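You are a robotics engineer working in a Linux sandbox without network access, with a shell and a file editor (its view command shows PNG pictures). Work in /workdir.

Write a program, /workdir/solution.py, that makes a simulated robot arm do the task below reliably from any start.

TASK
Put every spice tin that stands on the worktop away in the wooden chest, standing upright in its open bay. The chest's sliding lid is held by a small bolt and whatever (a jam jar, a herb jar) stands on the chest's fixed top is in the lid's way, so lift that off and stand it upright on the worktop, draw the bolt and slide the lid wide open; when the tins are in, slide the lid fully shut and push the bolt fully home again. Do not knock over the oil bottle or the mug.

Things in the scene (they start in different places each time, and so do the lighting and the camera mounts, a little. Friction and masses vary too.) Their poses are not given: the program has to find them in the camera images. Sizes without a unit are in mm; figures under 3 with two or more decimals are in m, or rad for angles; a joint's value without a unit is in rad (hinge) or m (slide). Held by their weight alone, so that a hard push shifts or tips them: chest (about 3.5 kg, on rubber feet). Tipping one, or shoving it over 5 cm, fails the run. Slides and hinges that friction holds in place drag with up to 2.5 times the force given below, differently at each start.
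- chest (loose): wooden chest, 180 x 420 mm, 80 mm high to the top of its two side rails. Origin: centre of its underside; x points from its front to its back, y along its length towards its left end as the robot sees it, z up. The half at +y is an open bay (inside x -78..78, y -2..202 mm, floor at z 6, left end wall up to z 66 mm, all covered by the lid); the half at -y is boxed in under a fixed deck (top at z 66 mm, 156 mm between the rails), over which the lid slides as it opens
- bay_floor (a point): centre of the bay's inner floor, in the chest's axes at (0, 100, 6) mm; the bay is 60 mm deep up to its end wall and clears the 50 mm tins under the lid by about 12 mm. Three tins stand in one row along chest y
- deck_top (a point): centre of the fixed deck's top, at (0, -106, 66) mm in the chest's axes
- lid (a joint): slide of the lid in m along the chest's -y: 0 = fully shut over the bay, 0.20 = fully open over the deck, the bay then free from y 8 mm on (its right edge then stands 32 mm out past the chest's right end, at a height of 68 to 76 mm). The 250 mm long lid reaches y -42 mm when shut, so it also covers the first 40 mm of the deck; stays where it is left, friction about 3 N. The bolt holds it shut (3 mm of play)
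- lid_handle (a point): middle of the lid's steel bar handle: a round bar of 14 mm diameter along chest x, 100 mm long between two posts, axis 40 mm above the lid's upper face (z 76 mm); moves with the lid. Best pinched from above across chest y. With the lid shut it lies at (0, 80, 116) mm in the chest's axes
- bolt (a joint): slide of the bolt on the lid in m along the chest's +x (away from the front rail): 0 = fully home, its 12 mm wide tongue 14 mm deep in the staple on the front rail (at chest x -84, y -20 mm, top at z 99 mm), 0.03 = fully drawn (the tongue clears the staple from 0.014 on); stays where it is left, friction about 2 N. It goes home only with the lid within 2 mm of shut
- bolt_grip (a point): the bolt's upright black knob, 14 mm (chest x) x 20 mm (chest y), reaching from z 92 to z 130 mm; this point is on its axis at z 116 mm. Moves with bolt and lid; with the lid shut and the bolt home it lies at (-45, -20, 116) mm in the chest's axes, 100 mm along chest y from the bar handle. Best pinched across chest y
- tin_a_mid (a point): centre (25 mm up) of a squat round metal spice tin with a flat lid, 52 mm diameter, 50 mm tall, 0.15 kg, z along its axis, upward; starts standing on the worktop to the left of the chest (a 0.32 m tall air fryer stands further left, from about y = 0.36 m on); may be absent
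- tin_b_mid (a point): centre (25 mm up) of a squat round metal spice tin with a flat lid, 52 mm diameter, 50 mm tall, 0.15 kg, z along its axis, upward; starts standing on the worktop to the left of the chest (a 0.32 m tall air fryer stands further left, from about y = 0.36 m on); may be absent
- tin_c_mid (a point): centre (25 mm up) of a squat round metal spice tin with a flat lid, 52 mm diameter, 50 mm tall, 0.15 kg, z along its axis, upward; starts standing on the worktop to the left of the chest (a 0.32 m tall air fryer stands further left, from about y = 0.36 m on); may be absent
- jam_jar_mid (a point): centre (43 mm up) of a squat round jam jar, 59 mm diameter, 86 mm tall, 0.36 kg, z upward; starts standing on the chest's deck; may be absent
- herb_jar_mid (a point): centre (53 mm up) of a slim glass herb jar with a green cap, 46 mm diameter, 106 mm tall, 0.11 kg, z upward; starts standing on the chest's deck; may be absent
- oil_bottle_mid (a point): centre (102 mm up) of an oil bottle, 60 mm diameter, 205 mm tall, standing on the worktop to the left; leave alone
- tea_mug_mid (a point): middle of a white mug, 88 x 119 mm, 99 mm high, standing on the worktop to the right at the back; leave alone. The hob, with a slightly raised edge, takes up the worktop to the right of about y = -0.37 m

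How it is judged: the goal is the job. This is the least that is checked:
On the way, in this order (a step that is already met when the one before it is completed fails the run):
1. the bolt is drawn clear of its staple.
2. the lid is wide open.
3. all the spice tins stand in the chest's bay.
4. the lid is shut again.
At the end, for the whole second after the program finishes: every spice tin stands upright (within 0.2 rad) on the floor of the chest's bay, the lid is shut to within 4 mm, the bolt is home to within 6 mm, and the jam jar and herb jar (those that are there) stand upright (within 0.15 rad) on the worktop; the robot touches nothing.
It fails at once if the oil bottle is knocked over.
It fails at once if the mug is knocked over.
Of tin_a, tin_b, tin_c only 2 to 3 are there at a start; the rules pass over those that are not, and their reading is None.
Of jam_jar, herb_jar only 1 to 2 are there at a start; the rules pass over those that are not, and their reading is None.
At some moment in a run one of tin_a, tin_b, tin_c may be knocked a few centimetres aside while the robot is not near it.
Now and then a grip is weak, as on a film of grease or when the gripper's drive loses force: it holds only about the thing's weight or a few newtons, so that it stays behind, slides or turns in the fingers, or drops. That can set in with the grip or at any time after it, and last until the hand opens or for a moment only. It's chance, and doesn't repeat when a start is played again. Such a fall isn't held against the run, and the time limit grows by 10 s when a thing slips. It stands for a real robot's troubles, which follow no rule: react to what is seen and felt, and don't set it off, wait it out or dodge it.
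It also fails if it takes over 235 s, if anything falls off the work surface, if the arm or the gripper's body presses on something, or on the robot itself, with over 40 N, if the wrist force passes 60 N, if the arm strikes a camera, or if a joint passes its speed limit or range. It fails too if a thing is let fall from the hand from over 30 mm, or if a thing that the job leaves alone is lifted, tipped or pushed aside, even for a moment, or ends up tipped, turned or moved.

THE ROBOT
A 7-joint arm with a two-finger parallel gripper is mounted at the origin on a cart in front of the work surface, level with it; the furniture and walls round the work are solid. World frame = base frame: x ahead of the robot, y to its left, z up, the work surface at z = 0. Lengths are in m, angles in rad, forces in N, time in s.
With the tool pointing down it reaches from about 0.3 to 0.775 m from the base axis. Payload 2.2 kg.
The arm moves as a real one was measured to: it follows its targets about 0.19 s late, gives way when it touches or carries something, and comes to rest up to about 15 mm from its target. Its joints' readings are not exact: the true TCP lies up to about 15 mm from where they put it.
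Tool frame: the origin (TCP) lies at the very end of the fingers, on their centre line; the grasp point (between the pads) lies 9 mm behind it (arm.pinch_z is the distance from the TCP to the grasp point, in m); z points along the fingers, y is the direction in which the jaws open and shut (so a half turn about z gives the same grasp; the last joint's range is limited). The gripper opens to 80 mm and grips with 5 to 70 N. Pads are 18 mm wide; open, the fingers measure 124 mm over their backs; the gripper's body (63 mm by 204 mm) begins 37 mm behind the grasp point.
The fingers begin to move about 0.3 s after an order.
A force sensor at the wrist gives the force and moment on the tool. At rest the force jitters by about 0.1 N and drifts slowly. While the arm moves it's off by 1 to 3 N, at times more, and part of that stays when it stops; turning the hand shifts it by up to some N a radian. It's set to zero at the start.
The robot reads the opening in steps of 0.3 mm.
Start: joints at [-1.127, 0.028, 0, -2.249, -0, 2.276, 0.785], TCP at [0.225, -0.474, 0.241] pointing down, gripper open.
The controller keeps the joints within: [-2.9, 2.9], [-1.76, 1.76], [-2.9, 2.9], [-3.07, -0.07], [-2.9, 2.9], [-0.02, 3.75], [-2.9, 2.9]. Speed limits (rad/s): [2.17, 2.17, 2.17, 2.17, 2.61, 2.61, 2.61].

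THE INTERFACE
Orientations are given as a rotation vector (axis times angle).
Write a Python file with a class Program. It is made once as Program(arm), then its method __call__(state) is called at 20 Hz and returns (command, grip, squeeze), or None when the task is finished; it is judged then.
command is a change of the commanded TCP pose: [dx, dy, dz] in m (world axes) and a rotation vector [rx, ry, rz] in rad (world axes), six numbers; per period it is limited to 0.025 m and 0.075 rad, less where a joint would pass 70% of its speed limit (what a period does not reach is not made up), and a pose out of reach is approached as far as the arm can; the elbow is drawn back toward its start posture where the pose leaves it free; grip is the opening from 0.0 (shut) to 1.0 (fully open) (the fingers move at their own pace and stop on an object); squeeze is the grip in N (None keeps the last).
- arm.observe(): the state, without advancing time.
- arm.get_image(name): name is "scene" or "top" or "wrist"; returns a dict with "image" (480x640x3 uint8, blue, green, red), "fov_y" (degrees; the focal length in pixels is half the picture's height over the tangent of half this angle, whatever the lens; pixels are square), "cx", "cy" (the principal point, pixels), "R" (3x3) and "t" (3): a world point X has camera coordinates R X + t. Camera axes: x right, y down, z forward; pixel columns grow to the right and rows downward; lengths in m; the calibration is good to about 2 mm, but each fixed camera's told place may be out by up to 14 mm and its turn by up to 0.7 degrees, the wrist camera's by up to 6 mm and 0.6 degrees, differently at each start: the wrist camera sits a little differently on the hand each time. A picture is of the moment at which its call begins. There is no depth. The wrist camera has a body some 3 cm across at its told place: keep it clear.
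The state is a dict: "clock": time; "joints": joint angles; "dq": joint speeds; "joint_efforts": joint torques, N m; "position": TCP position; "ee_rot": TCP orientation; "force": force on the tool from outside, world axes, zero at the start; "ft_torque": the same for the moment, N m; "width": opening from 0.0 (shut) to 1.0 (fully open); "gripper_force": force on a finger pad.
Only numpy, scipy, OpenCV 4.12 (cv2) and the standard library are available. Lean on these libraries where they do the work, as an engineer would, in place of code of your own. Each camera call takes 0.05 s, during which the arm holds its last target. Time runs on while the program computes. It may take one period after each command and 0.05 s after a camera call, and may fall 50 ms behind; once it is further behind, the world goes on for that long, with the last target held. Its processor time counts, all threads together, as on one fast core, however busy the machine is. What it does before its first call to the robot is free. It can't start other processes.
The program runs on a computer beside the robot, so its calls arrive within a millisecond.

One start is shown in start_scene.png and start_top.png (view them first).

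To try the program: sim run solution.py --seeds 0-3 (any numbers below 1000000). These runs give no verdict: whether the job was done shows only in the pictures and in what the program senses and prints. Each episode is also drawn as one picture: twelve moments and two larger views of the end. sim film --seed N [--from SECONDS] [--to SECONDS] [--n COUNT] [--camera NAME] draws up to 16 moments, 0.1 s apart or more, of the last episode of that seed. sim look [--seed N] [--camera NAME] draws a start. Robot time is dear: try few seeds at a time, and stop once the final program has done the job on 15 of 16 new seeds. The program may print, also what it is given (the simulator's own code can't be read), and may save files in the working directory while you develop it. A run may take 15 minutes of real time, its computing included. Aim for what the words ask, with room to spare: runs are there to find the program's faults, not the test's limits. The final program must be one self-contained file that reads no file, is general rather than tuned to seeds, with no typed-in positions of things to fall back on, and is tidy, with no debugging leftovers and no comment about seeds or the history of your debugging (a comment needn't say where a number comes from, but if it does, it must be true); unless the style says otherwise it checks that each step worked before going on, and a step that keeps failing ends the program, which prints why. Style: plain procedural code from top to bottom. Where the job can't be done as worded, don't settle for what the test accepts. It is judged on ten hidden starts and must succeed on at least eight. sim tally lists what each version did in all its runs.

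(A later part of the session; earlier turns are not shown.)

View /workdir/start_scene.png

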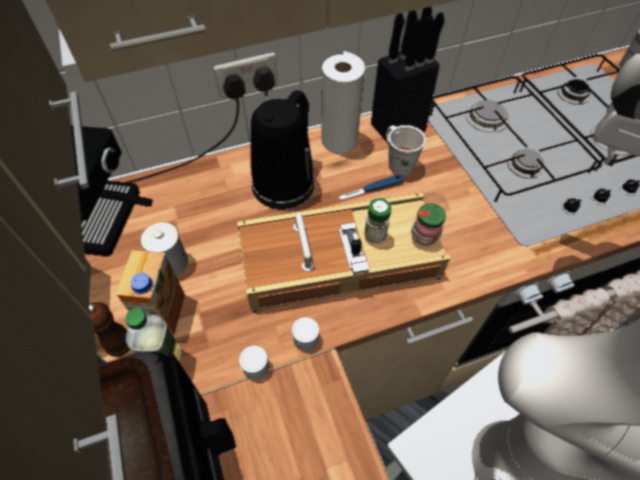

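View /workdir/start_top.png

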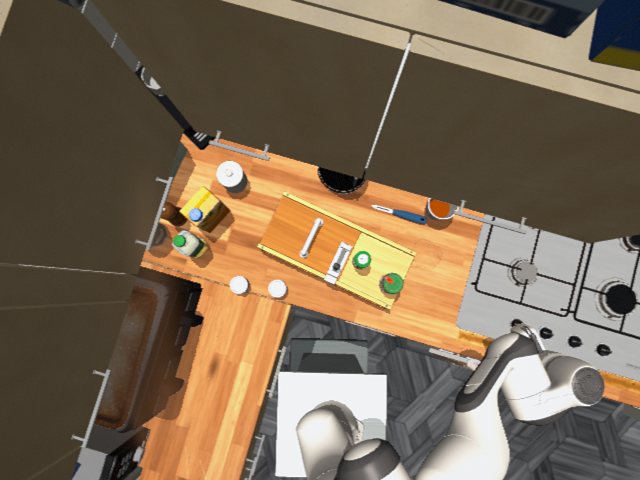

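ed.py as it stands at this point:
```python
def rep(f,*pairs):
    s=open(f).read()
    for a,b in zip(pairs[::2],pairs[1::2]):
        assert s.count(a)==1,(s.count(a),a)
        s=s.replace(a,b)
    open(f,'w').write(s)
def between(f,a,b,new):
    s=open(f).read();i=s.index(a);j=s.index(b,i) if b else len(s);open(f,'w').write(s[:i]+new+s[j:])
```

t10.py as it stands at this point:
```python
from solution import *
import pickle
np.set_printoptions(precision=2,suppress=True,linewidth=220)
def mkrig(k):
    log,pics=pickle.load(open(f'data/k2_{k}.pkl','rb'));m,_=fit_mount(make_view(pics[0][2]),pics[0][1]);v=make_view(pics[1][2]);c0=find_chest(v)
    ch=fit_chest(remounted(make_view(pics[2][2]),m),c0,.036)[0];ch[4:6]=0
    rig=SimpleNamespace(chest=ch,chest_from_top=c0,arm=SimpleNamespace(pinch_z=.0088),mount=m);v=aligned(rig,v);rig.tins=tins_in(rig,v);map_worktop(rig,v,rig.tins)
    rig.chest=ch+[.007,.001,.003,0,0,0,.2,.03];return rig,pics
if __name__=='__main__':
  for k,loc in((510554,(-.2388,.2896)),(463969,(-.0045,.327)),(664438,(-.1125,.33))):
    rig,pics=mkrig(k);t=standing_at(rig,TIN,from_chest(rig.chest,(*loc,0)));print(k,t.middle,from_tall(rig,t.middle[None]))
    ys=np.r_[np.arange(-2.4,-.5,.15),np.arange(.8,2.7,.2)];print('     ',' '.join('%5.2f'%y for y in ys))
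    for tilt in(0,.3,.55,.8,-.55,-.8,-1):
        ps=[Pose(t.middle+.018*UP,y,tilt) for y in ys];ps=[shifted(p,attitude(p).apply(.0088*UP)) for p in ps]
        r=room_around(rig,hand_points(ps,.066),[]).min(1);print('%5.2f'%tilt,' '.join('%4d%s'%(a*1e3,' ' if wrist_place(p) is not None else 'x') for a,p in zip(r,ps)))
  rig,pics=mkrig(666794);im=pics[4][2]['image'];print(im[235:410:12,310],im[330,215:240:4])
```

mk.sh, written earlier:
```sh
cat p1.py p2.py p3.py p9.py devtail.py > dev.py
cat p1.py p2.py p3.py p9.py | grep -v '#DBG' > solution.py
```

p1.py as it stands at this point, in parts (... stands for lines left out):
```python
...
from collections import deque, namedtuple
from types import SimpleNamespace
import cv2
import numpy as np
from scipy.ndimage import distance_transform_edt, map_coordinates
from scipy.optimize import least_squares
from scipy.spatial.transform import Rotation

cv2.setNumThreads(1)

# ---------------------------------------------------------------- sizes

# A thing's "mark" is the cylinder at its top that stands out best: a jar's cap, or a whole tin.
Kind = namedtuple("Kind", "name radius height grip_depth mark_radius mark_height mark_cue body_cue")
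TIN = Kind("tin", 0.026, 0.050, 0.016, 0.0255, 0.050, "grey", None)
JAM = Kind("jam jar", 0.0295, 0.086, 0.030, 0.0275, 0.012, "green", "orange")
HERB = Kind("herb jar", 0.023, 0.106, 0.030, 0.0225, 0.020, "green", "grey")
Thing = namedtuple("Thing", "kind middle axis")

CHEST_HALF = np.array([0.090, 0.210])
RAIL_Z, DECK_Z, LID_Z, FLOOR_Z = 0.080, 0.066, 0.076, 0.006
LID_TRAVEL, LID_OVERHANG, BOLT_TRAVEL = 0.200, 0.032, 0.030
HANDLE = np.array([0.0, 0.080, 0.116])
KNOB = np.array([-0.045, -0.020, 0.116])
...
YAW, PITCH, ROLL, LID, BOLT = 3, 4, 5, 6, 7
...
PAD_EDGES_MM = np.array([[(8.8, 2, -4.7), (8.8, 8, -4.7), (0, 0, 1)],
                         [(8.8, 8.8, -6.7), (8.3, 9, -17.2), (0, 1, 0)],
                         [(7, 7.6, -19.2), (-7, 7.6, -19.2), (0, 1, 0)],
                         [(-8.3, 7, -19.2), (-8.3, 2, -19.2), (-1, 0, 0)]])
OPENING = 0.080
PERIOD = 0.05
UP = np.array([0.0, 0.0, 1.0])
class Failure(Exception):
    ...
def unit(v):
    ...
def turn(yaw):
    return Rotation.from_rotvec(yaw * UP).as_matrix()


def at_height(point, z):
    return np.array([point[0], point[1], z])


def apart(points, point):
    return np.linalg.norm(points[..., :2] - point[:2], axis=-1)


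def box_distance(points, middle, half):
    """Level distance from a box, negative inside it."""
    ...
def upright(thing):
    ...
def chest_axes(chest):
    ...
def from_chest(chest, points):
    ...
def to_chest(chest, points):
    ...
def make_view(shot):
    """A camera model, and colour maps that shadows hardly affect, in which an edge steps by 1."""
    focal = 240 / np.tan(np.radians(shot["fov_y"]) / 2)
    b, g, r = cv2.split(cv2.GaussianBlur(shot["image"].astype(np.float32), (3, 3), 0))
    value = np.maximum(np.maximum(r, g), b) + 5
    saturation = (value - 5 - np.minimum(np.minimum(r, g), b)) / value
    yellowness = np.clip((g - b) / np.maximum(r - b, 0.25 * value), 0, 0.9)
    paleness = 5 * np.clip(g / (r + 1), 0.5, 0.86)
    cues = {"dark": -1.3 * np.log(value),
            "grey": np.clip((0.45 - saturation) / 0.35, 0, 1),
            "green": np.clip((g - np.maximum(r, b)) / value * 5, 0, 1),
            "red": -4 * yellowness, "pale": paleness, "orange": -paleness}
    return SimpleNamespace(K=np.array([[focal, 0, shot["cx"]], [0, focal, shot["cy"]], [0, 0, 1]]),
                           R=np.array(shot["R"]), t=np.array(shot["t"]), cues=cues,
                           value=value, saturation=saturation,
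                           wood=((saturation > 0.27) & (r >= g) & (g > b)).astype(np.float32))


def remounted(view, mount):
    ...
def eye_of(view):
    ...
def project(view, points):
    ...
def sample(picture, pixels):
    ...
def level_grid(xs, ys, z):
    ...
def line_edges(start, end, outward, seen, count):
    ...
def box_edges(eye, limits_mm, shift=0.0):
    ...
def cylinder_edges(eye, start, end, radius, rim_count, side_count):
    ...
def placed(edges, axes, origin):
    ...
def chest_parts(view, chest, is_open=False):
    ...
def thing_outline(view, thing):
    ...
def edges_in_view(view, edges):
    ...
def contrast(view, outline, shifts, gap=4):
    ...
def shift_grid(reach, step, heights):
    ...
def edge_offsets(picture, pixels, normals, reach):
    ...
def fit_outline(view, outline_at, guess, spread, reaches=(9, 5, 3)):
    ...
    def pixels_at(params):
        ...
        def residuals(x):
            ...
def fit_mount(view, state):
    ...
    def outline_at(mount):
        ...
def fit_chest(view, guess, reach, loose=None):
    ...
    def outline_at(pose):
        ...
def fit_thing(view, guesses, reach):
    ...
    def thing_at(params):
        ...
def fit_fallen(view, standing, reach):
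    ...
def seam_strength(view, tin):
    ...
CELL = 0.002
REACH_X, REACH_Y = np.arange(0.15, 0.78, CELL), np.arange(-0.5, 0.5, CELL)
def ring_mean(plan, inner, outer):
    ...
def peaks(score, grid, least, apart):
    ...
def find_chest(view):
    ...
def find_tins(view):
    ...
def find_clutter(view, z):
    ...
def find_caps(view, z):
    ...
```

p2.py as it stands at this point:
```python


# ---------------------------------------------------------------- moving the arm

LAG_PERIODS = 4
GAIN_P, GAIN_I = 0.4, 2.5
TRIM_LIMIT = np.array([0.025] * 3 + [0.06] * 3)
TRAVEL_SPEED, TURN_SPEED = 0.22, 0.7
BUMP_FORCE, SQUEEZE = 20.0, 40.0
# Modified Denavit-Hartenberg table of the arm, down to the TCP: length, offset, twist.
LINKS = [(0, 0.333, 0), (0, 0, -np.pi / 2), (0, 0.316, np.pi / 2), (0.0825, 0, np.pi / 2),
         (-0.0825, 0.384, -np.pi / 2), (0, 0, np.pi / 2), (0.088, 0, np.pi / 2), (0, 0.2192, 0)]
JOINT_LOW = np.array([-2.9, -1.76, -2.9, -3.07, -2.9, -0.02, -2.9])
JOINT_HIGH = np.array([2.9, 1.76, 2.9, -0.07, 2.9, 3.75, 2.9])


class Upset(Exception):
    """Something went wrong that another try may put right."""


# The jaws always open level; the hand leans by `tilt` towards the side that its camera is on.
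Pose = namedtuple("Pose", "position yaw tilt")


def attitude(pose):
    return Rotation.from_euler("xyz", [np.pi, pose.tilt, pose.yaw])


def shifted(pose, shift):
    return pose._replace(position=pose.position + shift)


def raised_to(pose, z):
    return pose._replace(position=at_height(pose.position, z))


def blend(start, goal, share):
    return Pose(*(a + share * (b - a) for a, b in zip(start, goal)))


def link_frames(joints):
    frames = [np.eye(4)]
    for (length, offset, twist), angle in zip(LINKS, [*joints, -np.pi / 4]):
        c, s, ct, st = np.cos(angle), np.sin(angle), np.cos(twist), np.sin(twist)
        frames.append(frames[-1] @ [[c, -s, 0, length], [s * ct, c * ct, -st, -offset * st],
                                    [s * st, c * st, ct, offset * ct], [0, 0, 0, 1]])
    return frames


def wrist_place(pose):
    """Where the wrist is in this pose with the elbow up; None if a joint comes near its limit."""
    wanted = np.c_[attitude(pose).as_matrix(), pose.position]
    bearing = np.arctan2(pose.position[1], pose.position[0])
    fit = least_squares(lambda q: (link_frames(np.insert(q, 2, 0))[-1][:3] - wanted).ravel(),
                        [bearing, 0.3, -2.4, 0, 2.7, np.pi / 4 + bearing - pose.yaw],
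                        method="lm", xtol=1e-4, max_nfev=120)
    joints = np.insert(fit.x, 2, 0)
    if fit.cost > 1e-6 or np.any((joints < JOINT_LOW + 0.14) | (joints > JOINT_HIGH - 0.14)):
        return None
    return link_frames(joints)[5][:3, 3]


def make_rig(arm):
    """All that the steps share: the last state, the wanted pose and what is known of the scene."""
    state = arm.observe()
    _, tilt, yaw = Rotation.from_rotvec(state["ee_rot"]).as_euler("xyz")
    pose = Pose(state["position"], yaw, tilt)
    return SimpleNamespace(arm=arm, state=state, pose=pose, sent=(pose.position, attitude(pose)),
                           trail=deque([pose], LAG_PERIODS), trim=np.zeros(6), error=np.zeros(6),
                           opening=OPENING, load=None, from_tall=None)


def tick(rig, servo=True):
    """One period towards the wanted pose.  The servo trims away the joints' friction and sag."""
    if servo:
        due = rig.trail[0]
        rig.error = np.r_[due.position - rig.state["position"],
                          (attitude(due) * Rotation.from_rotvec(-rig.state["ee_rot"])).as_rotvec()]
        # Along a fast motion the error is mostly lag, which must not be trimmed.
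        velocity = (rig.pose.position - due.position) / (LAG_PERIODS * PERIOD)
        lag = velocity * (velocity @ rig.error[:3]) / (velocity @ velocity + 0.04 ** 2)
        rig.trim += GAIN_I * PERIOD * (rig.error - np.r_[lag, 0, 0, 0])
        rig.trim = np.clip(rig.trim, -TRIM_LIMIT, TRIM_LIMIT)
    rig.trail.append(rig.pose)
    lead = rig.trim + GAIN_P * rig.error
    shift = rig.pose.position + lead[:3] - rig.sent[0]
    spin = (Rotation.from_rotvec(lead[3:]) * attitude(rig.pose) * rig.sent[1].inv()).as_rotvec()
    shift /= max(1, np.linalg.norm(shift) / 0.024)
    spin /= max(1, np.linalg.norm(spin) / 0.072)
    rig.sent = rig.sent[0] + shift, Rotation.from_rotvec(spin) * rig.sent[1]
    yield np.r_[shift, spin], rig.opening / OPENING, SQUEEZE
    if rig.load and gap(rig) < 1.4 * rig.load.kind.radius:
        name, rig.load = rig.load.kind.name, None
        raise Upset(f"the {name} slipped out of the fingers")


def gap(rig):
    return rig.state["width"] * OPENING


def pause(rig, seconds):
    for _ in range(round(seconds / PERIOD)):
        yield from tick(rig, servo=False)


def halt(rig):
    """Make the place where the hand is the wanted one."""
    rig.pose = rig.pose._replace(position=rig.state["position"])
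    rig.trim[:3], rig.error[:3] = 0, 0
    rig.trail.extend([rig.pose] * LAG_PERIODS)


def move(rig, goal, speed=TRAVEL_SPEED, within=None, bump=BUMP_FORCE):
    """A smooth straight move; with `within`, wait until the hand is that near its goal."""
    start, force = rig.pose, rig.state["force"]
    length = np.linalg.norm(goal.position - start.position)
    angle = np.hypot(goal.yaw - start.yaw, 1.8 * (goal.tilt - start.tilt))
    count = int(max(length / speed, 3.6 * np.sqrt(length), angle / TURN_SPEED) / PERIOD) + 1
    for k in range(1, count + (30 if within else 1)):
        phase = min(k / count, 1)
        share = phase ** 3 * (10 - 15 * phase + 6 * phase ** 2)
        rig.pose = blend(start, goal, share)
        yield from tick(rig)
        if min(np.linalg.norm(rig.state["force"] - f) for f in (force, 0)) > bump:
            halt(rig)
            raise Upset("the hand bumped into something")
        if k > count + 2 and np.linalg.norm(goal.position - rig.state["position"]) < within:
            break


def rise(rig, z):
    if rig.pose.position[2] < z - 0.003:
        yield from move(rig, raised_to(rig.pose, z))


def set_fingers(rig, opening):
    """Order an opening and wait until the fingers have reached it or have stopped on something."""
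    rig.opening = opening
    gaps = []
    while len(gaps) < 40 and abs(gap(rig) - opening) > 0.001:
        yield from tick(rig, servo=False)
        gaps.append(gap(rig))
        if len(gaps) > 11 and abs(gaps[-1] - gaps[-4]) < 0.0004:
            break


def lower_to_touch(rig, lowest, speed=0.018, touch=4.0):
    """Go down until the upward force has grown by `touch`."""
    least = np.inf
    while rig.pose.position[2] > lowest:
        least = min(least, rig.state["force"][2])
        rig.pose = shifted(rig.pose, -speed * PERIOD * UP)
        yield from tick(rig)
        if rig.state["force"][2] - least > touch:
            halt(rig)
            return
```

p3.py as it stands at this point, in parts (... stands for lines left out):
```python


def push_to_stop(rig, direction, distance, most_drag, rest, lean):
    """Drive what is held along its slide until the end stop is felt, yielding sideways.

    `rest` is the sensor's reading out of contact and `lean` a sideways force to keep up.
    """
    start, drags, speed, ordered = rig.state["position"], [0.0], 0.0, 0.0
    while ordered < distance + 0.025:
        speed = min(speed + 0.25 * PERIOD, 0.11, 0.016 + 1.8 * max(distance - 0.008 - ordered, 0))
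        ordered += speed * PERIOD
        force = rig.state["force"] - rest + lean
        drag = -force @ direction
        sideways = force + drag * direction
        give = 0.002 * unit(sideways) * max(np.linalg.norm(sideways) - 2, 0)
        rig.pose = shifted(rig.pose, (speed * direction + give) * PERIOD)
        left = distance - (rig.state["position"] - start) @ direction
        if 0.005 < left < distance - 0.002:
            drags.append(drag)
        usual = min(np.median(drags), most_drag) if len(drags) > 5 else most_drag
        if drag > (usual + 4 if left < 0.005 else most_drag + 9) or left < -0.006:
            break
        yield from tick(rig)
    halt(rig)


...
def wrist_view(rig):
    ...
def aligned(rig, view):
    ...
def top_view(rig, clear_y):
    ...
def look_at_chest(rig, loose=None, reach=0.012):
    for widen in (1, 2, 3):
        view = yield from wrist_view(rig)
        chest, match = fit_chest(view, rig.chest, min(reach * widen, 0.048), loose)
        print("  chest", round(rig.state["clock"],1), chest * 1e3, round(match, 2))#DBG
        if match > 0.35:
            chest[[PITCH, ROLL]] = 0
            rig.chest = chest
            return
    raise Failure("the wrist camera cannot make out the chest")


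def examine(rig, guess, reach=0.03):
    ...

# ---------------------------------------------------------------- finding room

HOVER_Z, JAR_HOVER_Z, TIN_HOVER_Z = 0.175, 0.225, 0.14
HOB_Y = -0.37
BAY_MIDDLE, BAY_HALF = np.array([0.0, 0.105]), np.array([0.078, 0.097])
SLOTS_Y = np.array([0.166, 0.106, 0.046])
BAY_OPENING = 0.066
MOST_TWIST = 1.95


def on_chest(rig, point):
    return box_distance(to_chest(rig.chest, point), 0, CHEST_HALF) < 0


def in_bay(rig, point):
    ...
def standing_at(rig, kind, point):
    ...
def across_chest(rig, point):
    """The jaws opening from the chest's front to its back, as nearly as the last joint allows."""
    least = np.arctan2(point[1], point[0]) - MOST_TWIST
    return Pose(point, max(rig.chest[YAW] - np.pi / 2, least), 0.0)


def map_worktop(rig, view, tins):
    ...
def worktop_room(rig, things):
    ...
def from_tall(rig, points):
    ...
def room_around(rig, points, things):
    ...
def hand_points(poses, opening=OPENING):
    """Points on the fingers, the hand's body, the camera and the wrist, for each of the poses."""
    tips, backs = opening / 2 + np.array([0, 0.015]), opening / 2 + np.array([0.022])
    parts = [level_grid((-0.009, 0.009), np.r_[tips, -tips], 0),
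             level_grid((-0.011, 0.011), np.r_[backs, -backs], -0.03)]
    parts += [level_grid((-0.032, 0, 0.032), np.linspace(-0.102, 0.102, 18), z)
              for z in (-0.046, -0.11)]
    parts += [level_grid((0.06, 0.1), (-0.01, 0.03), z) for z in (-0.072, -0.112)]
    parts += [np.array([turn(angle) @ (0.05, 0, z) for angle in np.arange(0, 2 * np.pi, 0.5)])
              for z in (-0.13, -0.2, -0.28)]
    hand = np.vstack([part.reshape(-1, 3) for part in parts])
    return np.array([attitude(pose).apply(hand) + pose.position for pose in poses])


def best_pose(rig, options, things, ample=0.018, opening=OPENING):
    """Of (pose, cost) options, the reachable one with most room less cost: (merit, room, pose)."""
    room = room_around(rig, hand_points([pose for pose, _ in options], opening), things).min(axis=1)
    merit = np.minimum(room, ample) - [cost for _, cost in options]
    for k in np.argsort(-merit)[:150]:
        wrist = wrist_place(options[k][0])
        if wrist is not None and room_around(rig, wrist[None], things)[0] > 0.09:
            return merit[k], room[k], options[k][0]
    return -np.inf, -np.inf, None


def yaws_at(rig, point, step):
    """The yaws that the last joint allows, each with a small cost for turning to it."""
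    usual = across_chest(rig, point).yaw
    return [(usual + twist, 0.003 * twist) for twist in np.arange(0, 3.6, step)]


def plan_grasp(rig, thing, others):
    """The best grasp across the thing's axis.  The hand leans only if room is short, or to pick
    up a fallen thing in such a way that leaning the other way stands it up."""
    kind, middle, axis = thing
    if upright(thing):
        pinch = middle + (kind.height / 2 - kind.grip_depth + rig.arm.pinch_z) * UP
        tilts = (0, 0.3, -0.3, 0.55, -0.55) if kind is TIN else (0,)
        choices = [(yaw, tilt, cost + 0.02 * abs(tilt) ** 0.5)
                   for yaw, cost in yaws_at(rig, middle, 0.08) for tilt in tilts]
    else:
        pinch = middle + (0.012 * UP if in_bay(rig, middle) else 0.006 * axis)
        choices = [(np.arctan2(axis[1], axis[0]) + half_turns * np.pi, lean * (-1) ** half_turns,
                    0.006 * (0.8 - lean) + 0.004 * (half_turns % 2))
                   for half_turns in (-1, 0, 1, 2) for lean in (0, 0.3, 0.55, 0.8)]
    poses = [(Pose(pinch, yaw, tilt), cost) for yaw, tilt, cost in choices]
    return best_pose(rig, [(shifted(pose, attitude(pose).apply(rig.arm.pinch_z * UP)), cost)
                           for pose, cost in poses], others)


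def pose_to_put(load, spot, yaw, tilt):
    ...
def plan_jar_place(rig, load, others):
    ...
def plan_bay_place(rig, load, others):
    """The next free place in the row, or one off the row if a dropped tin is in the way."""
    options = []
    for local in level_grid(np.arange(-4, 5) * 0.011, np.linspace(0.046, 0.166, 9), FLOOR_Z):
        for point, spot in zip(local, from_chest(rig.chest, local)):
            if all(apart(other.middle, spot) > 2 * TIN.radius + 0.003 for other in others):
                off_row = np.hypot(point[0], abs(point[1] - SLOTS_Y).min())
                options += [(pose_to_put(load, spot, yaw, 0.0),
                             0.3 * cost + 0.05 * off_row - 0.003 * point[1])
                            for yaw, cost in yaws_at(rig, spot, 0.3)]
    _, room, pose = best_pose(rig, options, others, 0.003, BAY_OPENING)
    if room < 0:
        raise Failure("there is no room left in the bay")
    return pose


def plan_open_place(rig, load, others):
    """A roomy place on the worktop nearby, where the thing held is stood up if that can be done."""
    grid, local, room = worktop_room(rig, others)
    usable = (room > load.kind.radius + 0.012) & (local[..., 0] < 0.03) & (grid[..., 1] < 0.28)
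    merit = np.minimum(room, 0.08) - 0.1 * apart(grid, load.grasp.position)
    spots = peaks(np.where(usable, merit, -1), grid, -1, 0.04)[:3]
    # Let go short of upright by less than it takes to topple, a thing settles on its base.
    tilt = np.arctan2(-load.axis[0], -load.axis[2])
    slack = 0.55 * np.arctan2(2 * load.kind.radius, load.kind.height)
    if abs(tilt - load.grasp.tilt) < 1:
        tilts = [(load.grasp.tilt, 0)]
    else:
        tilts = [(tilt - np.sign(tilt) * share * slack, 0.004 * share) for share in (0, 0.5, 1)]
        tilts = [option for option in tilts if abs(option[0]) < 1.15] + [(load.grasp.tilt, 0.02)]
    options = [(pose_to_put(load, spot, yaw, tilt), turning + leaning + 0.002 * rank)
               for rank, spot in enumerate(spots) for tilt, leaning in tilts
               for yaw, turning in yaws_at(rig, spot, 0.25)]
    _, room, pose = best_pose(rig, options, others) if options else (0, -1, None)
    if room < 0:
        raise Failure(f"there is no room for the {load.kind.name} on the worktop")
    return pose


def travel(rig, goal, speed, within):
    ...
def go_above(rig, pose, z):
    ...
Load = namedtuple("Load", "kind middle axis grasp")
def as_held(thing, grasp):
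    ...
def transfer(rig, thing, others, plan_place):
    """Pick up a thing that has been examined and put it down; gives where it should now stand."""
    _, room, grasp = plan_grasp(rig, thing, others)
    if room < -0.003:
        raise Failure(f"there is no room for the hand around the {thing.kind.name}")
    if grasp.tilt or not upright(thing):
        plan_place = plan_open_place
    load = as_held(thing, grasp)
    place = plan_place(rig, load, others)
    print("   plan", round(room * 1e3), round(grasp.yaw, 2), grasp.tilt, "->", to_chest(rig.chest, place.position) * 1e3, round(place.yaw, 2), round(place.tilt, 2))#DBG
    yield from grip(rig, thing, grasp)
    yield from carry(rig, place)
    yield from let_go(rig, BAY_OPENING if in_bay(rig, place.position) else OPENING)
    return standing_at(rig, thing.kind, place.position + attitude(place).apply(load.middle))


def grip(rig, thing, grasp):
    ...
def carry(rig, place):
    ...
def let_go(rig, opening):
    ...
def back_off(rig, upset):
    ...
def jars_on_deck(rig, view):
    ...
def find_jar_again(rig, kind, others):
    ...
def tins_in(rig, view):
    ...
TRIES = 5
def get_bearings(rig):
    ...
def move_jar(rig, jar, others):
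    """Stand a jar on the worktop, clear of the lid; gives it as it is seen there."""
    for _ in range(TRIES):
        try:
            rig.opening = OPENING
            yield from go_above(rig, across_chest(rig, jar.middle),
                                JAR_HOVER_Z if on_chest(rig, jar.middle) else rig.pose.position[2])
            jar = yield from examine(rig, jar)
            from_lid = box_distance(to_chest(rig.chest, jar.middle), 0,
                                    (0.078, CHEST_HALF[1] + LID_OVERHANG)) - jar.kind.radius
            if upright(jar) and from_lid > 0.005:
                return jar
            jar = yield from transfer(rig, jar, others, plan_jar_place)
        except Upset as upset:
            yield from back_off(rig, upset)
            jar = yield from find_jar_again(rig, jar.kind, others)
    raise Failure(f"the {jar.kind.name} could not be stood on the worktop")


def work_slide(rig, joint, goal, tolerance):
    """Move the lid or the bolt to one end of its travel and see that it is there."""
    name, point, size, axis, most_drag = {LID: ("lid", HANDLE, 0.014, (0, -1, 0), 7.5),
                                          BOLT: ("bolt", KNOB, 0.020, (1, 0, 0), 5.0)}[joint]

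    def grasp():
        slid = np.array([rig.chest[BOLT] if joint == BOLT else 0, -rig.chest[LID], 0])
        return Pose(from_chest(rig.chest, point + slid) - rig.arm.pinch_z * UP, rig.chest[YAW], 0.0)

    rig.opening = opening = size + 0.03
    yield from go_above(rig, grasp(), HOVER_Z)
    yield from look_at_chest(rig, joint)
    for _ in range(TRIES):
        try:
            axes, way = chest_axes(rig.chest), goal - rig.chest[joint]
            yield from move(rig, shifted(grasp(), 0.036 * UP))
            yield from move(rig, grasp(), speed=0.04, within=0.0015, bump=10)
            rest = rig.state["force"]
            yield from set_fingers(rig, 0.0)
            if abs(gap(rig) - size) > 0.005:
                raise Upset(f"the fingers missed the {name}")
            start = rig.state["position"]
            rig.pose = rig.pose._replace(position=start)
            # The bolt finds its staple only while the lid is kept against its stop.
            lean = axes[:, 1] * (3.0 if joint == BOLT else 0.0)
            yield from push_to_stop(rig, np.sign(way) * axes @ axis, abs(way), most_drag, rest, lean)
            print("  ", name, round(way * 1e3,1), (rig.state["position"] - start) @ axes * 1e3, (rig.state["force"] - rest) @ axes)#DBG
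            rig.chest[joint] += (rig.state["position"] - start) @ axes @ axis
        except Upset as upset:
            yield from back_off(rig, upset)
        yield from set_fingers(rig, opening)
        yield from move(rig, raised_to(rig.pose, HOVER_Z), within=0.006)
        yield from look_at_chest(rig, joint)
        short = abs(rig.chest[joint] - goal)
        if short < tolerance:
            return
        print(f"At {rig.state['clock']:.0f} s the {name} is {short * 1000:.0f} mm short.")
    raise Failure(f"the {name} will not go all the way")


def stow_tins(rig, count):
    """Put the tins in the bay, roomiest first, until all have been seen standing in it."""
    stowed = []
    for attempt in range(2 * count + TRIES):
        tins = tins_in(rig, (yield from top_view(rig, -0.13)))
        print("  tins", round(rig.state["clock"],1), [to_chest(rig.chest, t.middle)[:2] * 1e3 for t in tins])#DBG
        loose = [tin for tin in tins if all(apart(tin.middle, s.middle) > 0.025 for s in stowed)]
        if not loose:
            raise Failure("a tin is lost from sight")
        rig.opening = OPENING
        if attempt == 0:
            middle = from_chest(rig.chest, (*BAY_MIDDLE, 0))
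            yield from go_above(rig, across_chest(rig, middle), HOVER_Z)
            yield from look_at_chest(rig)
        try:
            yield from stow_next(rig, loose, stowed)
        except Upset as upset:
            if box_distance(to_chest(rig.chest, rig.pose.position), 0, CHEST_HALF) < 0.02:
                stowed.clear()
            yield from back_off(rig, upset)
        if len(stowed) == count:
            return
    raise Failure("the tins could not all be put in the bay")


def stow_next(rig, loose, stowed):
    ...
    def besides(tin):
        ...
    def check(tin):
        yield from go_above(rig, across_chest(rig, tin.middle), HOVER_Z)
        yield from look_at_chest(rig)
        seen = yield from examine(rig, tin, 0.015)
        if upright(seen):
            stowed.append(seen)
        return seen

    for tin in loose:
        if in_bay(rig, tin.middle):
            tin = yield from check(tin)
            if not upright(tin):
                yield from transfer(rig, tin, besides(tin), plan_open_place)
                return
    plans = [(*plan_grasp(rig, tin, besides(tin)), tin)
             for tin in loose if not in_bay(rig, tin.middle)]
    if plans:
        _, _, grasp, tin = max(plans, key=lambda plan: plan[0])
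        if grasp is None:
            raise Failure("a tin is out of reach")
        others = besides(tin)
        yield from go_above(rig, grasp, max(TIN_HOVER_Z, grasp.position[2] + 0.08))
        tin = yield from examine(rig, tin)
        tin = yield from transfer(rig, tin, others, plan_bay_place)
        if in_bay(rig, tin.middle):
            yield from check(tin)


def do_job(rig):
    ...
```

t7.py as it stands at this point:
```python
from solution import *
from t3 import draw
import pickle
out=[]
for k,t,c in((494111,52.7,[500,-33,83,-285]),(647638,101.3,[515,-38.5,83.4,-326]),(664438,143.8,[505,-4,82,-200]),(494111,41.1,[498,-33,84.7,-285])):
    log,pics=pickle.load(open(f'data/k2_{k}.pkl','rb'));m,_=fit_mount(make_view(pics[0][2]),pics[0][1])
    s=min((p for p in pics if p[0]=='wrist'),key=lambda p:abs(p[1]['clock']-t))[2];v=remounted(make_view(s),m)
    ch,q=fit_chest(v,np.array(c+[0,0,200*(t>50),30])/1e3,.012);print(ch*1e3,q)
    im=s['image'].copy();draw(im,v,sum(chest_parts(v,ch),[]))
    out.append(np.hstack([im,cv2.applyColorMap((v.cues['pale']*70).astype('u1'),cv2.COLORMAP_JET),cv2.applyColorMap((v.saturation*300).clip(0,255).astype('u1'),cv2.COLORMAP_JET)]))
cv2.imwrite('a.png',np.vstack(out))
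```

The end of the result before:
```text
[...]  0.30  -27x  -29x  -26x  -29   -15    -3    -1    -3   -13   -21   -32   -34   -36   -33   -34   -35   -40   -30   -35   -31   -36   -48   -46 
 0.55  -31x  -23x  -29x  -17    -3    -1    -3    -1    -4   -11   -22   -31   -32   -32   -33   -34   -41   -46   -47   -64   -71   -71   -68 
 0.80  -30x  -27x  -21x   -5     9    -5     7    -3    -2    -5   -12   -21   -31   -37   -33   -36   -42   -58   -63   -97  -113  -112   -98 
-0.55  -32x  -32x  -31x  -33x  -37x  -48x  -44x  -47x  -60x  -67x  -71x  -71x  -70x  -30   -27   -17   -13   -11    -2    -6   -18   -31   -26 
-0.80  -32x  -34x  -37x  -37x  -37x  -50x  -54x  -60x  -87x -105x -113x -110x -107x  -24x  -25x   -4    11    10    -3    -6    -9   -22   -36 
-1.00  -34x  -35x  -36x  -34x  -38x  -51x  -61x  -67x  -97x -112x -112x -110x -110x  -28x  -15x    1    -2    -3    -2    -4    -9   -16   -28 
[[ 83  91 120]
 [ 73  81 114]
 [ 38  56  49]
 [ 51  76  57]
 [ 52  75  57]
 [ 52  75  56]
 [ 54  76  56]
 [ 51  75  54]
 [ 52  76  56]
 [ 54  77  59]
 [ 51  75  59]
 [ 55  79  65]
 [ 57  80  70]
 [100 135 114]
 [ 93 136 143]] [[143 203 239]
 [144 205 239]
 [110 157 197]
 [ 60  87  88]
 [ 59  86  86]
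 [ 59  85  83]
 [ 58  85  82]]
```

```bash
cd /workdir; python3 - <<'E'
from ed import *
rep('p1.py','''np.clip((g - np.maximum(r, b)) / value * 5, 0, 1)''','''np.clip((g - np.maximum(r - glare, b)) / value * 5, 0, 1)''',
'''    cues = {"dark"''','''    glare = 22 * (1 - value / 260)  # from the wood; it reddens dark colours
    cues = {"dark"''','0.086, 0.030','0.086, 0.036','"green", "orange")','"green", "red")')
rep('p2.py','''    start, force = rig.pose, rig.state["force"]
''','''    start, force, pressed = rig.pose, rig.state["force"], 0
''','''        if min(np.linalg.norm(rig.state["force"] - f) for f in (force, 0)) > bump:
''','''        over = min(np.linalg.norm(rig.state["force"] - f) for f in (force, 0)) > bump
        pressed = pressed + 1 if over else 0
        if pressed > 1:
''','''    angle = np.hypot(goal.yaw - start.yaw, 1.8 * (goal.tilt - start.tilt))
''','''    swing = bearing(goal.position) - bearing(start.position)
    twist = max(abs(goal.yaw - start.yaw), 0.85 * abs(goal.yaw - start.yaw - swing))
    angle = np.hypot(twist, 2.5 * (goal.tilt - start.tilt))
''','''    bearing = np.arctan2(pose.position[1], pose.position[0])
''','''    swing = bearing(pose.position)
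''','[bearing, 0.3, -2.4, 0, 2.7, np.pi / 4 + bearing -','[swing, 0.3, -2.4, 0, 2.7, np.pi / 4 + swing -',
'[0.025] * 3 + [0.06] * 3','[0.03] * 3 + [0.15] * 3')
between('p2.py','    least = np.inf',None,'''    forces, least = deque([rig.state["force"][2]] * 3, 3), np.inf
    while rig.pose.position[2] > lowest:
        rig.pose = shifted(rig.pose, -speed * PERIOD * UP)
        yield from tick(rig)
        forces.append(rig.state["force"][2])
        least = min(least, np.median(forces))
        if np.median(forces) - least > touch:
            break
    halt(rig)
''')
rep('p1.py','def apart(','''def bearing(point):
    return np.arctan2(point[1], point[0])


def apart(''','''Kind = namedtuple("Kind", "name radius height grip_depth mark_radius mark_height mark_cue body_cue")''','''Kind = namedtuple("Kind", "name radius height opening grip_depth "
                          "mark_radius mark_height mark_cue body_cue")''','0.050, 0.016','0.050, 0.066, 0.016','0.086, 0.036','0.086, 0.080, 0.036','0.106, 0.030','0.106, 0.066, 0.034')
rep('p3.py','np.arctan2(point[1], point[0]) - MOST','bearing(point) - MOST','BAY_OPENING = 0.066\n','',
'level_grid((0.06, 0.1), (-0.01, 0.03), z) for z in (-0.072, -0.112)','level_grid((0.063, 0.097), (-0.007, 0.027), z) for z in (-0.075, -0.109)',
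'things, ample=0.018, opening=OPENING','things, opening, ample=0.018','others, 0.003, BAY_OPENING','others, TIN.opening, ample=0.003',
'best_pose(rig, options, others) if','best_pose(rig, options, others, load.kind.opening) if','for pose, cost in poses], others)','for pose, cost in poses], others, kind.opening)',
'BAY_OPENING if in_bay(rig, place.position) else OPENING','thing.kind.opening',
'''            rig.opening = OPENING
            yield from go_above(rig, across''','''            rig.opening = jar.kind.opening
            yield from go_above(rig, across''','''        rig.opening = OPENING
        if attempt''','''        rig.opening = TIN.opening
        if attempt''',
'''def yaws_at(rig, point, step):
    """The yaws that the last joint allows, each with a small cost for turning to it."""
    usual = across_chest(rig, point).yaw
    return [(usual + twist, 0.003 * twist) for twist in np.arange(0, 3.6, step)]''','''def yaws_at(rig, point, step, tilt=0.0):
    """Yaws to try, each with a small cost for turning to it.  Leaning eases the last joint."""
    twists = step * np.arange(round(-0.5 / step) if tilt > 0 else 0, round(3.6 / step))
    return zip(across_chest(rig, point).yaw + twists, 0.003 * abs(twists))''',
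'(0, 0.3, -0.3, 0.55, -0.55)','(0, 0.2, 0.35, 0.5, 0.65, 0.8, -0.3, -0.55, -0.8)',
'cost + 0.02 * abs(tilt) ** 0.5)','cost + (0.009 + 0.008 * abs(tilt) if tilt else 0))',
'for yaw, cost in yaws_at(rig, middle, 0.08) for tilt in tilts]','for tilt in tilts for yaw, cost in yaws_at(rig, middle, 0.08, tilt)]',
'yaws_at(rig, spot, 0.25)','yaws_at(rig, spot, 0.25, tilt)','if room < -0.003:','if room < -0.008:',
'''`lean` a sideways force to keep up.
''','''`lean` a sideways force to keep up.
    Tells whether it came up against a stop.
''','''        if drag > (usual + 4 if left < 0.005 else most_drag + 9) or left < -0.006:
''','''        stopped = drag > (usual + 4 if left < 0.005 else most_drag + 9)
        if stopped or left < -0.006:
''','''        yield from tick(rig)
    halt(rig)
''','''        yield from tick(rig)
    halt(rig)
    return stopped
''','''            yield from push_to_stop(rig, np.sign(way) * axes @ axis, abs(way), most_drag, rest, lean)
''','''            direction = axes @ axis * (1 if goal else -1)
            stopped = yield from push_to_stop(rig, direction, abs(way), most_drag, rest, lean)
''','''        except Upset as upset:
            yield from back_off(rig, upset)
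        yield from set_fingers(rig, opening)''','''        except Upset as upset:
            stopped = False
            yield from back_off(rig, upset)
        yield from set_fingers(rig, opening)''','if short < tolerance:','if stopped and short < tolerance:',
'''is {short * 1000:.0f} mm short.")''','''may not be at its stop "
              f"({short * 1000:.0f} mm off by eye); trying again.")''',
'''            chest[[PITCH, ROLL]] = 0
''','''            chest[[PITCH, ROLL]] = 0
            chest[[LID, BOLT]] = np.clip(chest[[LID, BOLT]], 0, (LID_TRAVEL, BOLT_TRAVEL))
''','and see that it is there','and feel and see that it is there')
E
sh mk.sh; cat > t11.py <<'E'
from t10 import *
for k,loc in((510554,(-.2388,.2896)),(463969,(-.0045,.327)),(664438,(-.1125,.33))):
    rig,pics=mkrig(k);t=standing_at(rig,TIN,from_chest(rig.chest,(*loc,0)));print(plan_grasp(rig,t,[]))
    for tin in rig.tins:
        o=[]
        for h in np.arange(0,6.2,.52):
            t=tin._replace(middle=tin.middle+[.007,.007,0]+.065*turn(h)[:,0])
            if room_around(rig,t.middle[None],[])[0]<.018:o.append('     --     ');continue
            _,r,p=plan_grasp(rig,t,[]);o.append('%3d %4.1f %3.1f'%(r*1e3,p.yaw,p.tilt))
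        print('|'.join(o))
for k in(666794,228731):
  rig,pics=mkrig(k);rig.chest-=[.007,.001,.003,0,0,0,.2,.03];j=jars_on_deck(rig,aligned(rig,make_view(pics[1][2])))[0]
  for i in(3,4):
    t,q=fit_thing(remounted(make_view(pics[i][2]),rig.mount),[j],.03);print(to_chest(rig.chest,t.middle)*1e3,q)
for k in(510554,666794,664438):
    log,_=pickle.load(open(f'data/k2_{k}.pkl','rb'));dq=abs(np.array([l[0]['dq'] for l in log]))/([2.17]*4+[2.61]*3);q=np.array([l[0]['joints'] for l in log]);print(dq.max(0),q.min(0),q.max(0))
E
python3 t11.py
```

```text
(np.float64(-5.4263592088127366e-05), np.float64(0.015825736407911874), Pose(position=array([0.41, 0.35, 0.04]), yaw=np.float64(-1.4108877594940552), tilt=0.8))
 25 -1.4 0.0| 19 -1.3 0.0| 17 -1.6 0.2| 22 -1.4 0.7| 19 -1.2 0.5| 13 -1.2 0.0| 30 -1.3 0.0| 30 -1.4 0.0| 30 -1.4 0.0| 18 -1.0 0.0| 23 -0.8 0.0| 19 -0.8 0.0
  7 -1.7 0.2|  2 -1.9 0.5|  1 -1.9 0.8|  5 -1.8 0.8| 16 -1.7 0.8| 11 -1.3 0.0| 30 -1.4 0.0| 21 -1.2 0.0| 11 -0.4 0.0|     --     |     --     | -2 -1.5 0.0
(np.float64(-0.006476667938254705), np.float64(0.005083332061745296), Pose(position=array([0.56, 0.29, 0.04]), yaw=np.float64(-1.7944710267360093), tilt=0.2))
 -3 -1.5 0.0|  5 -1.9 0.5| -4 -1.9 0.7|  1 -1.8 0.8|  7 -1.7 0.7| 16 -1.7 0.2| 25 -1.4 0.0| 23 -1.5 0.0| -1 -1.5 0.0| -3 -1.6 0.0| 11  1.4 0.0| 12 -1.5 0.0
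 25 -1.4 0.0| 21 -1.4 0.0| 18 -1.5 0.2| 19 -1.5 0.5| 20 -1.5 0.2| 15 -1.2 0.0| 30 -1.3 0.0| 30 -1.3 0.0| 19 -1.2 0.0| 19 -0.8 0.0| 17 -0.4 -0.3|  7 -1.3 0.0
(np.float64(-0.007268872838214053), np.float64(0.008131127161785948), Pose(position=array([0.47, 0.35, 0.04]), yaw=np.float64(-1.7202458222029922), tilt=0.65))
 11 -1.4 0.0| 17 -1.2 0.0| 19 -1.6 0.2| 20 -1.4 0.5| 20 -1.2 0.3| 20 -1.3 0.0| 31 -1.3 0.0| 20 -1.2 0.0| 23 -0.8 0.0| 19 -0.3 0.0| -3 -1.5 0.0|     --     
     --     |     --     |  2 -0.7 0.0| 18 -1.0 0.0| 23 -1.1 0.0| 22 -1.0 0.0| 20 -1.1 0.0| 18 -0.8 0.0| 22 -0.4 0.0|  7 -0.2 0.0|     --     |     --     
 11 -1.8 0.2|  7  1.0 -0.8|  7  1.2 -0.8|  0 -1.7 0.8|  9 -1.8 0.8| 18 -1.7 0.2| 25 -1.4 0.0|  7 -1.0 0.0|     --     |     --     |     --     | -2 -1.5 0.0
[ -15.04 -168.04  109.38] 0.9423076923076923
[ -15.01 -165.31  109.99] 0.9230769230769231
[ -35.57 -174.91  110.32] 0.8653846153846154
[ -35.73 -172.91  110.61] 0.8846153846153846
[0.32 0.25 0.35 0.26 0.35 0.2  0.71] [-1.13 -0.23 -0.63 -2.76 -0.64  2.28 -0.84] [ 0.95  0.59  0.46 -2.    0.91  3.05  2.77]
[0.22 0.26 0.19 0.29 0.44 0.2  0.66] [-1.13 -0.24 -0.29 -2.65 -0.08  2.28  0.35] [ 0.55  0.56  0.43 -2.07  0.64  2.91  2.8 ]
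[0.46 0.25 0.46 0.26 0.36 0.26 0.7 ] [-1.13 -0.25 -0.25 -2.66 -0.21  2.28 -1.11] [ 0.59  0.7   0.94 -2.1   1.25  2.92  2.8 ]
```

```bash
cd /workdir; python3 - <<'E'
from ed import *
rep('p3.py','''    merit = np.minimum(room, ample) - [cost''','''    merit = np.minimum(room, ample) + 2 * np.minimum(room - 0.003, 0) - [cost''',
'''    poses = [(Pose(pinch, yaw, tilt), cost) for yaw, tilt, cost in choices]
''','''    # A slightly shallower grip lets the hand's body pass over the chest's rails.
    poses = [(Pose(pinch + higher * UP, yaw, tilt), cost + 0.6 * higher)
             for yaw, tilt, cost in choices for higher in (0, 0.005)]
''','''        loose = [tin for tin in tins if all(''','''        stowed = [s for s in stowed if any(apart(tin.middle, s.middle) <= 0.025 for tin in tins)]
        loose = [tin for tin in tins if all(''')
E
sh mk.sh; cat > go.sh <<'E'
sim run ${2:-dev.py} --seeds $1 > o.txt; cat o.txt >> all.txt; grep -E "^seed.*(ran|stop)|peaks|At |Giving|The tins|log |Trace|Error|plan (-|[0-9] )|plan .* -?0\.[0-9]+ ->|INJ" o.txt | sed 's/peaks.*limit)://'
E
sh go.sh 8,11,13-18
```

```text
seed 8: ran (176.06 s, 4.46 s of it while the program computed)
   {'wrist_N': 12.94, 'joint_speed': 0.6}
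    At 21 s the grip on the jam jar went weak; trying again.
       plan 13 -1.85 0.2 -> [-22.1 293.1  34.2] -1.79 0.2
    At 70 s the grip on the tin went weak; trying again.
       plan 13 -1.85 0.2 -> [-22.1 293.1  34.2] -1.79 0.2
       plan 19 -1.79 0.2 -> [-19.5 292.   39.2] -1.8 0.2
       plan 18 -1.79 0.2 -> [-17.6 292.7  39.2] -1.8 0.2
       plan 18 -1.79 0.2 -> [-17.6 292.7  39.2] -1.8 0.2
       plan 18 -1.79 0.2 -> [-17.6 292.7  39.2] -1.8 0.2
       plan 14 -1.71 0.2 -> [-17.6 292.7  34.2] -1.8 0.2
       plan 14 -1.71 0.2 -> [-17.6 292.7  34.2] -1.8 0.2
       plan 14 -1.72 0.2 -> [-17.6 292.7  34.2] -1.8 0.2
    Giving up at 175 s: the tins could not all be put in the bay
    log 510554
seed 11: ran (142.9 s, 1.7 s of it while the program computed)
   {'wrist_N': 13.32, 'joint_speed': 0.61}
       plan 6 -1.95 0.35 -> [-40.4 311.1  34.5] -1.72 0.35
    At 78 s the grip on the tin went weak; trying again.
       plan 4 -1.72 0.2 -> [ 28.5 290.9  34.2] -1.56 0.2
    The tins are in the chest, which is shut and bolted (141 s).
    log 463969
seed 13: ran (90.19 s, 0.94 s of it while the program computed)
   {'wrist_N': 10.47, 'joint_speed': 0.61}
    The tins are in the chest, which is shut and bolted (89 s).
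    log 771619
seed 14: ran (133.05 s, 1.8 s of it while the program computed)
   {'wrist_N': 10.67, 'joint_speed': 0.6}
    At 66 s the grip on the tin went weak; trying again.
       plan 9 1.43 0 -> [ 0. 46. 40.] -1.8 0.0
    The tins are in the chest, which is shut and bolted (132 s).
    log 726684
seed 15: ran (95.6 s, 0.95 s of it while the program computed)
   {'wrist_N': 11.96, 'joint_speed': 0.61}
    The tins are in the chest, which is shut and bolted (94 s).
    log 653386
seed 16: ran (109.92 s, 1.42 s of it while the program computed)
   {'wrist_N': 10.71, 'joint_speed': 0.6}
       plan 4 -1.44 0 -> [-0. 46. 40.] -1.91 0.0
    The tins are in the chest, which is shut and bolted (108 s).
    log 460086
seed 17: ran (90.36 s, 0.91 s of it while the program computed)
   {'wrist_N': 12.11, 'joint_speed': 0.6}
    The tins are in the chest, which is shut and bolted (89 s).
    log 722678
seed 18: ran (118.87 s, 0.92 s of it while the program computed)
   {'wrist_N': 12.86, 'joint_speed': 0.6}
    At 22 s the grip on the herb jar went weak; trying again.
       plan 7 -1.16 0 -> [ -0. 106.  40.] -1.8 0.0
    The tins are in the chest, which is shut and bolted (117 s).
    log 758106
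```

```bash
cd /workdir; python3 - <<'E'
from ed import *
rep('p3.py','+ 2 * np.minimum(room - 0.003, 0)','+ 5 * np.minimum(room - 0.003, 0)','0.009 + 0.008 * abs(tilt)','0.015 + 0.008 * abs(tilt)',
'''    usable = (room > load.kind.radius + 0.012)''','''    room = np.minimum(room, rig.from_tall - 0.045)
    usable = (room > load.kind.radius + 0.012)''',
'''        others = besides(tin)
        yield from go_above(rig, grasp, max(TIN_HOVER_Z, grasp.position[2] + 0.08))
        tin = yield from examine(rig, tin)
        tin = yield from transfer(rig, tin, others, plan_bay_place)
''','''        yield from go_above(rig, grasp, max(TIN_HOVER_Z, grasp.position[2] + 0.08))
        seen = yield from examine(rig, tin)
        # What the top camera had wrong about this tin, it has wrong about its neighbours too.
        error = np.clip(seen.middle - tin.middle, -0.01, 0.01)
        others = [other if in_bay(rig, other.middle) else other._replace(middle=other.middle + error)
                  for other in besides(tin)]
        tin = yield from transfer(rig, seen, others, plan_bay_place)
''')
E
cat > weak.py <<'E'
import pickle,glob,numpy as np,sys
for f in sorted(glob.glob('data/run_*.pkl')):
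    log,_=pickle.load(open(f,'rb'));ev=[]
    for i in range(1,len(log)):
        s=log[i][0]
        if log[i-1][3]==0 and log[i-1][0]['gripper_force']>=32 and s['gripper_force']<32:
            j=i
            while j<len(log)-1 and log[j][0]['gripper_force']<32 and log[j][3]==0:j+=1
            ev.append('%.1f %s F=%.0f for %.1fs'%(s['clock'],log[i][4].split('/',1)[-1],log[min(i+3,j)][0]['gripper_force'],(j-i)/20))
    if ev:print(f,ev)
E
python3 weak.py
cat > inj.py <<'E'

_travel=travel
_plan={'jar':[JF],'tin':TF}
def travel(rig,goal,speed,within):
    todo=_plan['tin' if rig.load and rig.load.kind is TIN else 'jar']
    f=todo.pop(0) if rig.load and todo else None
    a=rig.pose.position;n=0
    for c in _travel(rig,goal,speed,within):
        if f is not None and apart(rig.pose.position,a)>=f*apart(goal.position,a) and n<3:
            if n==0:print('INJ',round(rig.state['clock'],1))
            n+=1;c=(c[0],1.0,c[2])
        yield c
E
sh mk.sh; cat > mkinj.sh <<'E'
(cat p1.py p2.py p3.py p9.py; sed "s/JF/$1/;s/TF/$2/" inj.py; cat devtail.py) > devinj.py
E
sh mkinj.sh 0.05 "[0.12]"; sh go.sh 13,15,17 devinj.py
```

```text
data/run_463969.pkl ['78.1 back_off/carry/lower_to_touch F=4 for 0.8s']
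data/run_502117.pkl ['10.7 transfer/carry/move F=22 for 1.6s']
data/run_510554.pkl ['21.0 back_off/carry/lower_to_touch F=11 for 0.8s', '70.5 back_off/carry/lower_to_touch F=6 for 0.8s']
data/run_647638.pkl ['61.6 stow_next/transfer/carry/move F=10 for 0.8s', '75.1 stow_next/transfer/carry/move F=12 for 0.5s']
data/run_664438.pkl ['97.3 stow_next/transfer/carry/move F=10 for 0.8s']
data/run_666794.pkl ['51.9 back_off/carry/lower_to_touch F=16 for 0.8s']
data/run_702689.pkl ['8.0 transfer/carry/move F=3 for 0.9s', '72.3 stow_next/transfer/carry/move F=7 for 0.8s']
data/run_726684.pkl ['65.7 stow_next/transfer F=17 for 3.0s', '82.2 stow_next/transfer/carry/travel/move F=40 for 0.1s']
data/run_758106.pkl ['21.8 back_off/carry/lower_to_touch F=2 for 0.8s']
seed 13: ran (190.96 s, 3.91 s of it while the program computed)
   {'wrist_N': 20.31, 'joint_speed': 0.72}
    INJ 8.3
    At 9 s the herb jar slipped out of the fingers; trying again.
    INJ 56.6
    At 57 s the tin slipped out of the fingers; trying again.
    At 103 s the fingers missed the tin; trying again.
    At 116 s the hand bumped into something; trying again.
    At 133 s the fingers missed the tin; trying again.
    At 146 s the hand bumped into something; trying again.
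    At 160 s the hand bumped into something; trying again.
    At 174 s the hand bumped into something; trying again.
    At 187 s the hand bumped into something; trying again.
    Giving up at 190 s: the tins could not all be put in the bay
    log 771619
seed 15: ran (209.7 s, 3.85 s of it while the program computed)
   {'wrist_N': 12.0, 'joint_speed': 0.72}
    INJ 8.9
    At 10 s the jam jar slipped out of the fingers; trying again.
    INJ 59.5
    At 60 s the tin slipped out of the fingers; trying again.
       plan 17 2.68 0.3 -> [-230.   202.6   32.7] 1.15 -1.05
    At 107 s the fingers missed the tin; trying again.
    At 123 s the fingers missed the tin; trying again.
    At 140 s the fingers missed the tin; trying again.
    At 156 s the fingers missed the tin; trying again.
    At 173 s the fingers missed the tin; trying again.
    At 189 s the fingers missed the tin; trying again.
    At 206 s the fingers missed the tin; trying again.
    Giving up at 208 s: the tins could not all be put in the bay
    log 653386
seed 17: ran (66.85 s, 1.0 s of it while the program computed)
   {'wrist_N': 11.71, 'joint_speed': 0.6}
    INJ 8.4
    At 9 s the herb jar slipped out of the fingers; trying again.
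    INJ 57.8
    At 59 s the tin slipped out of the fingers; trying again.
    Giving up at 65 s: there is no room for the hand around the tin
    log 722678
```

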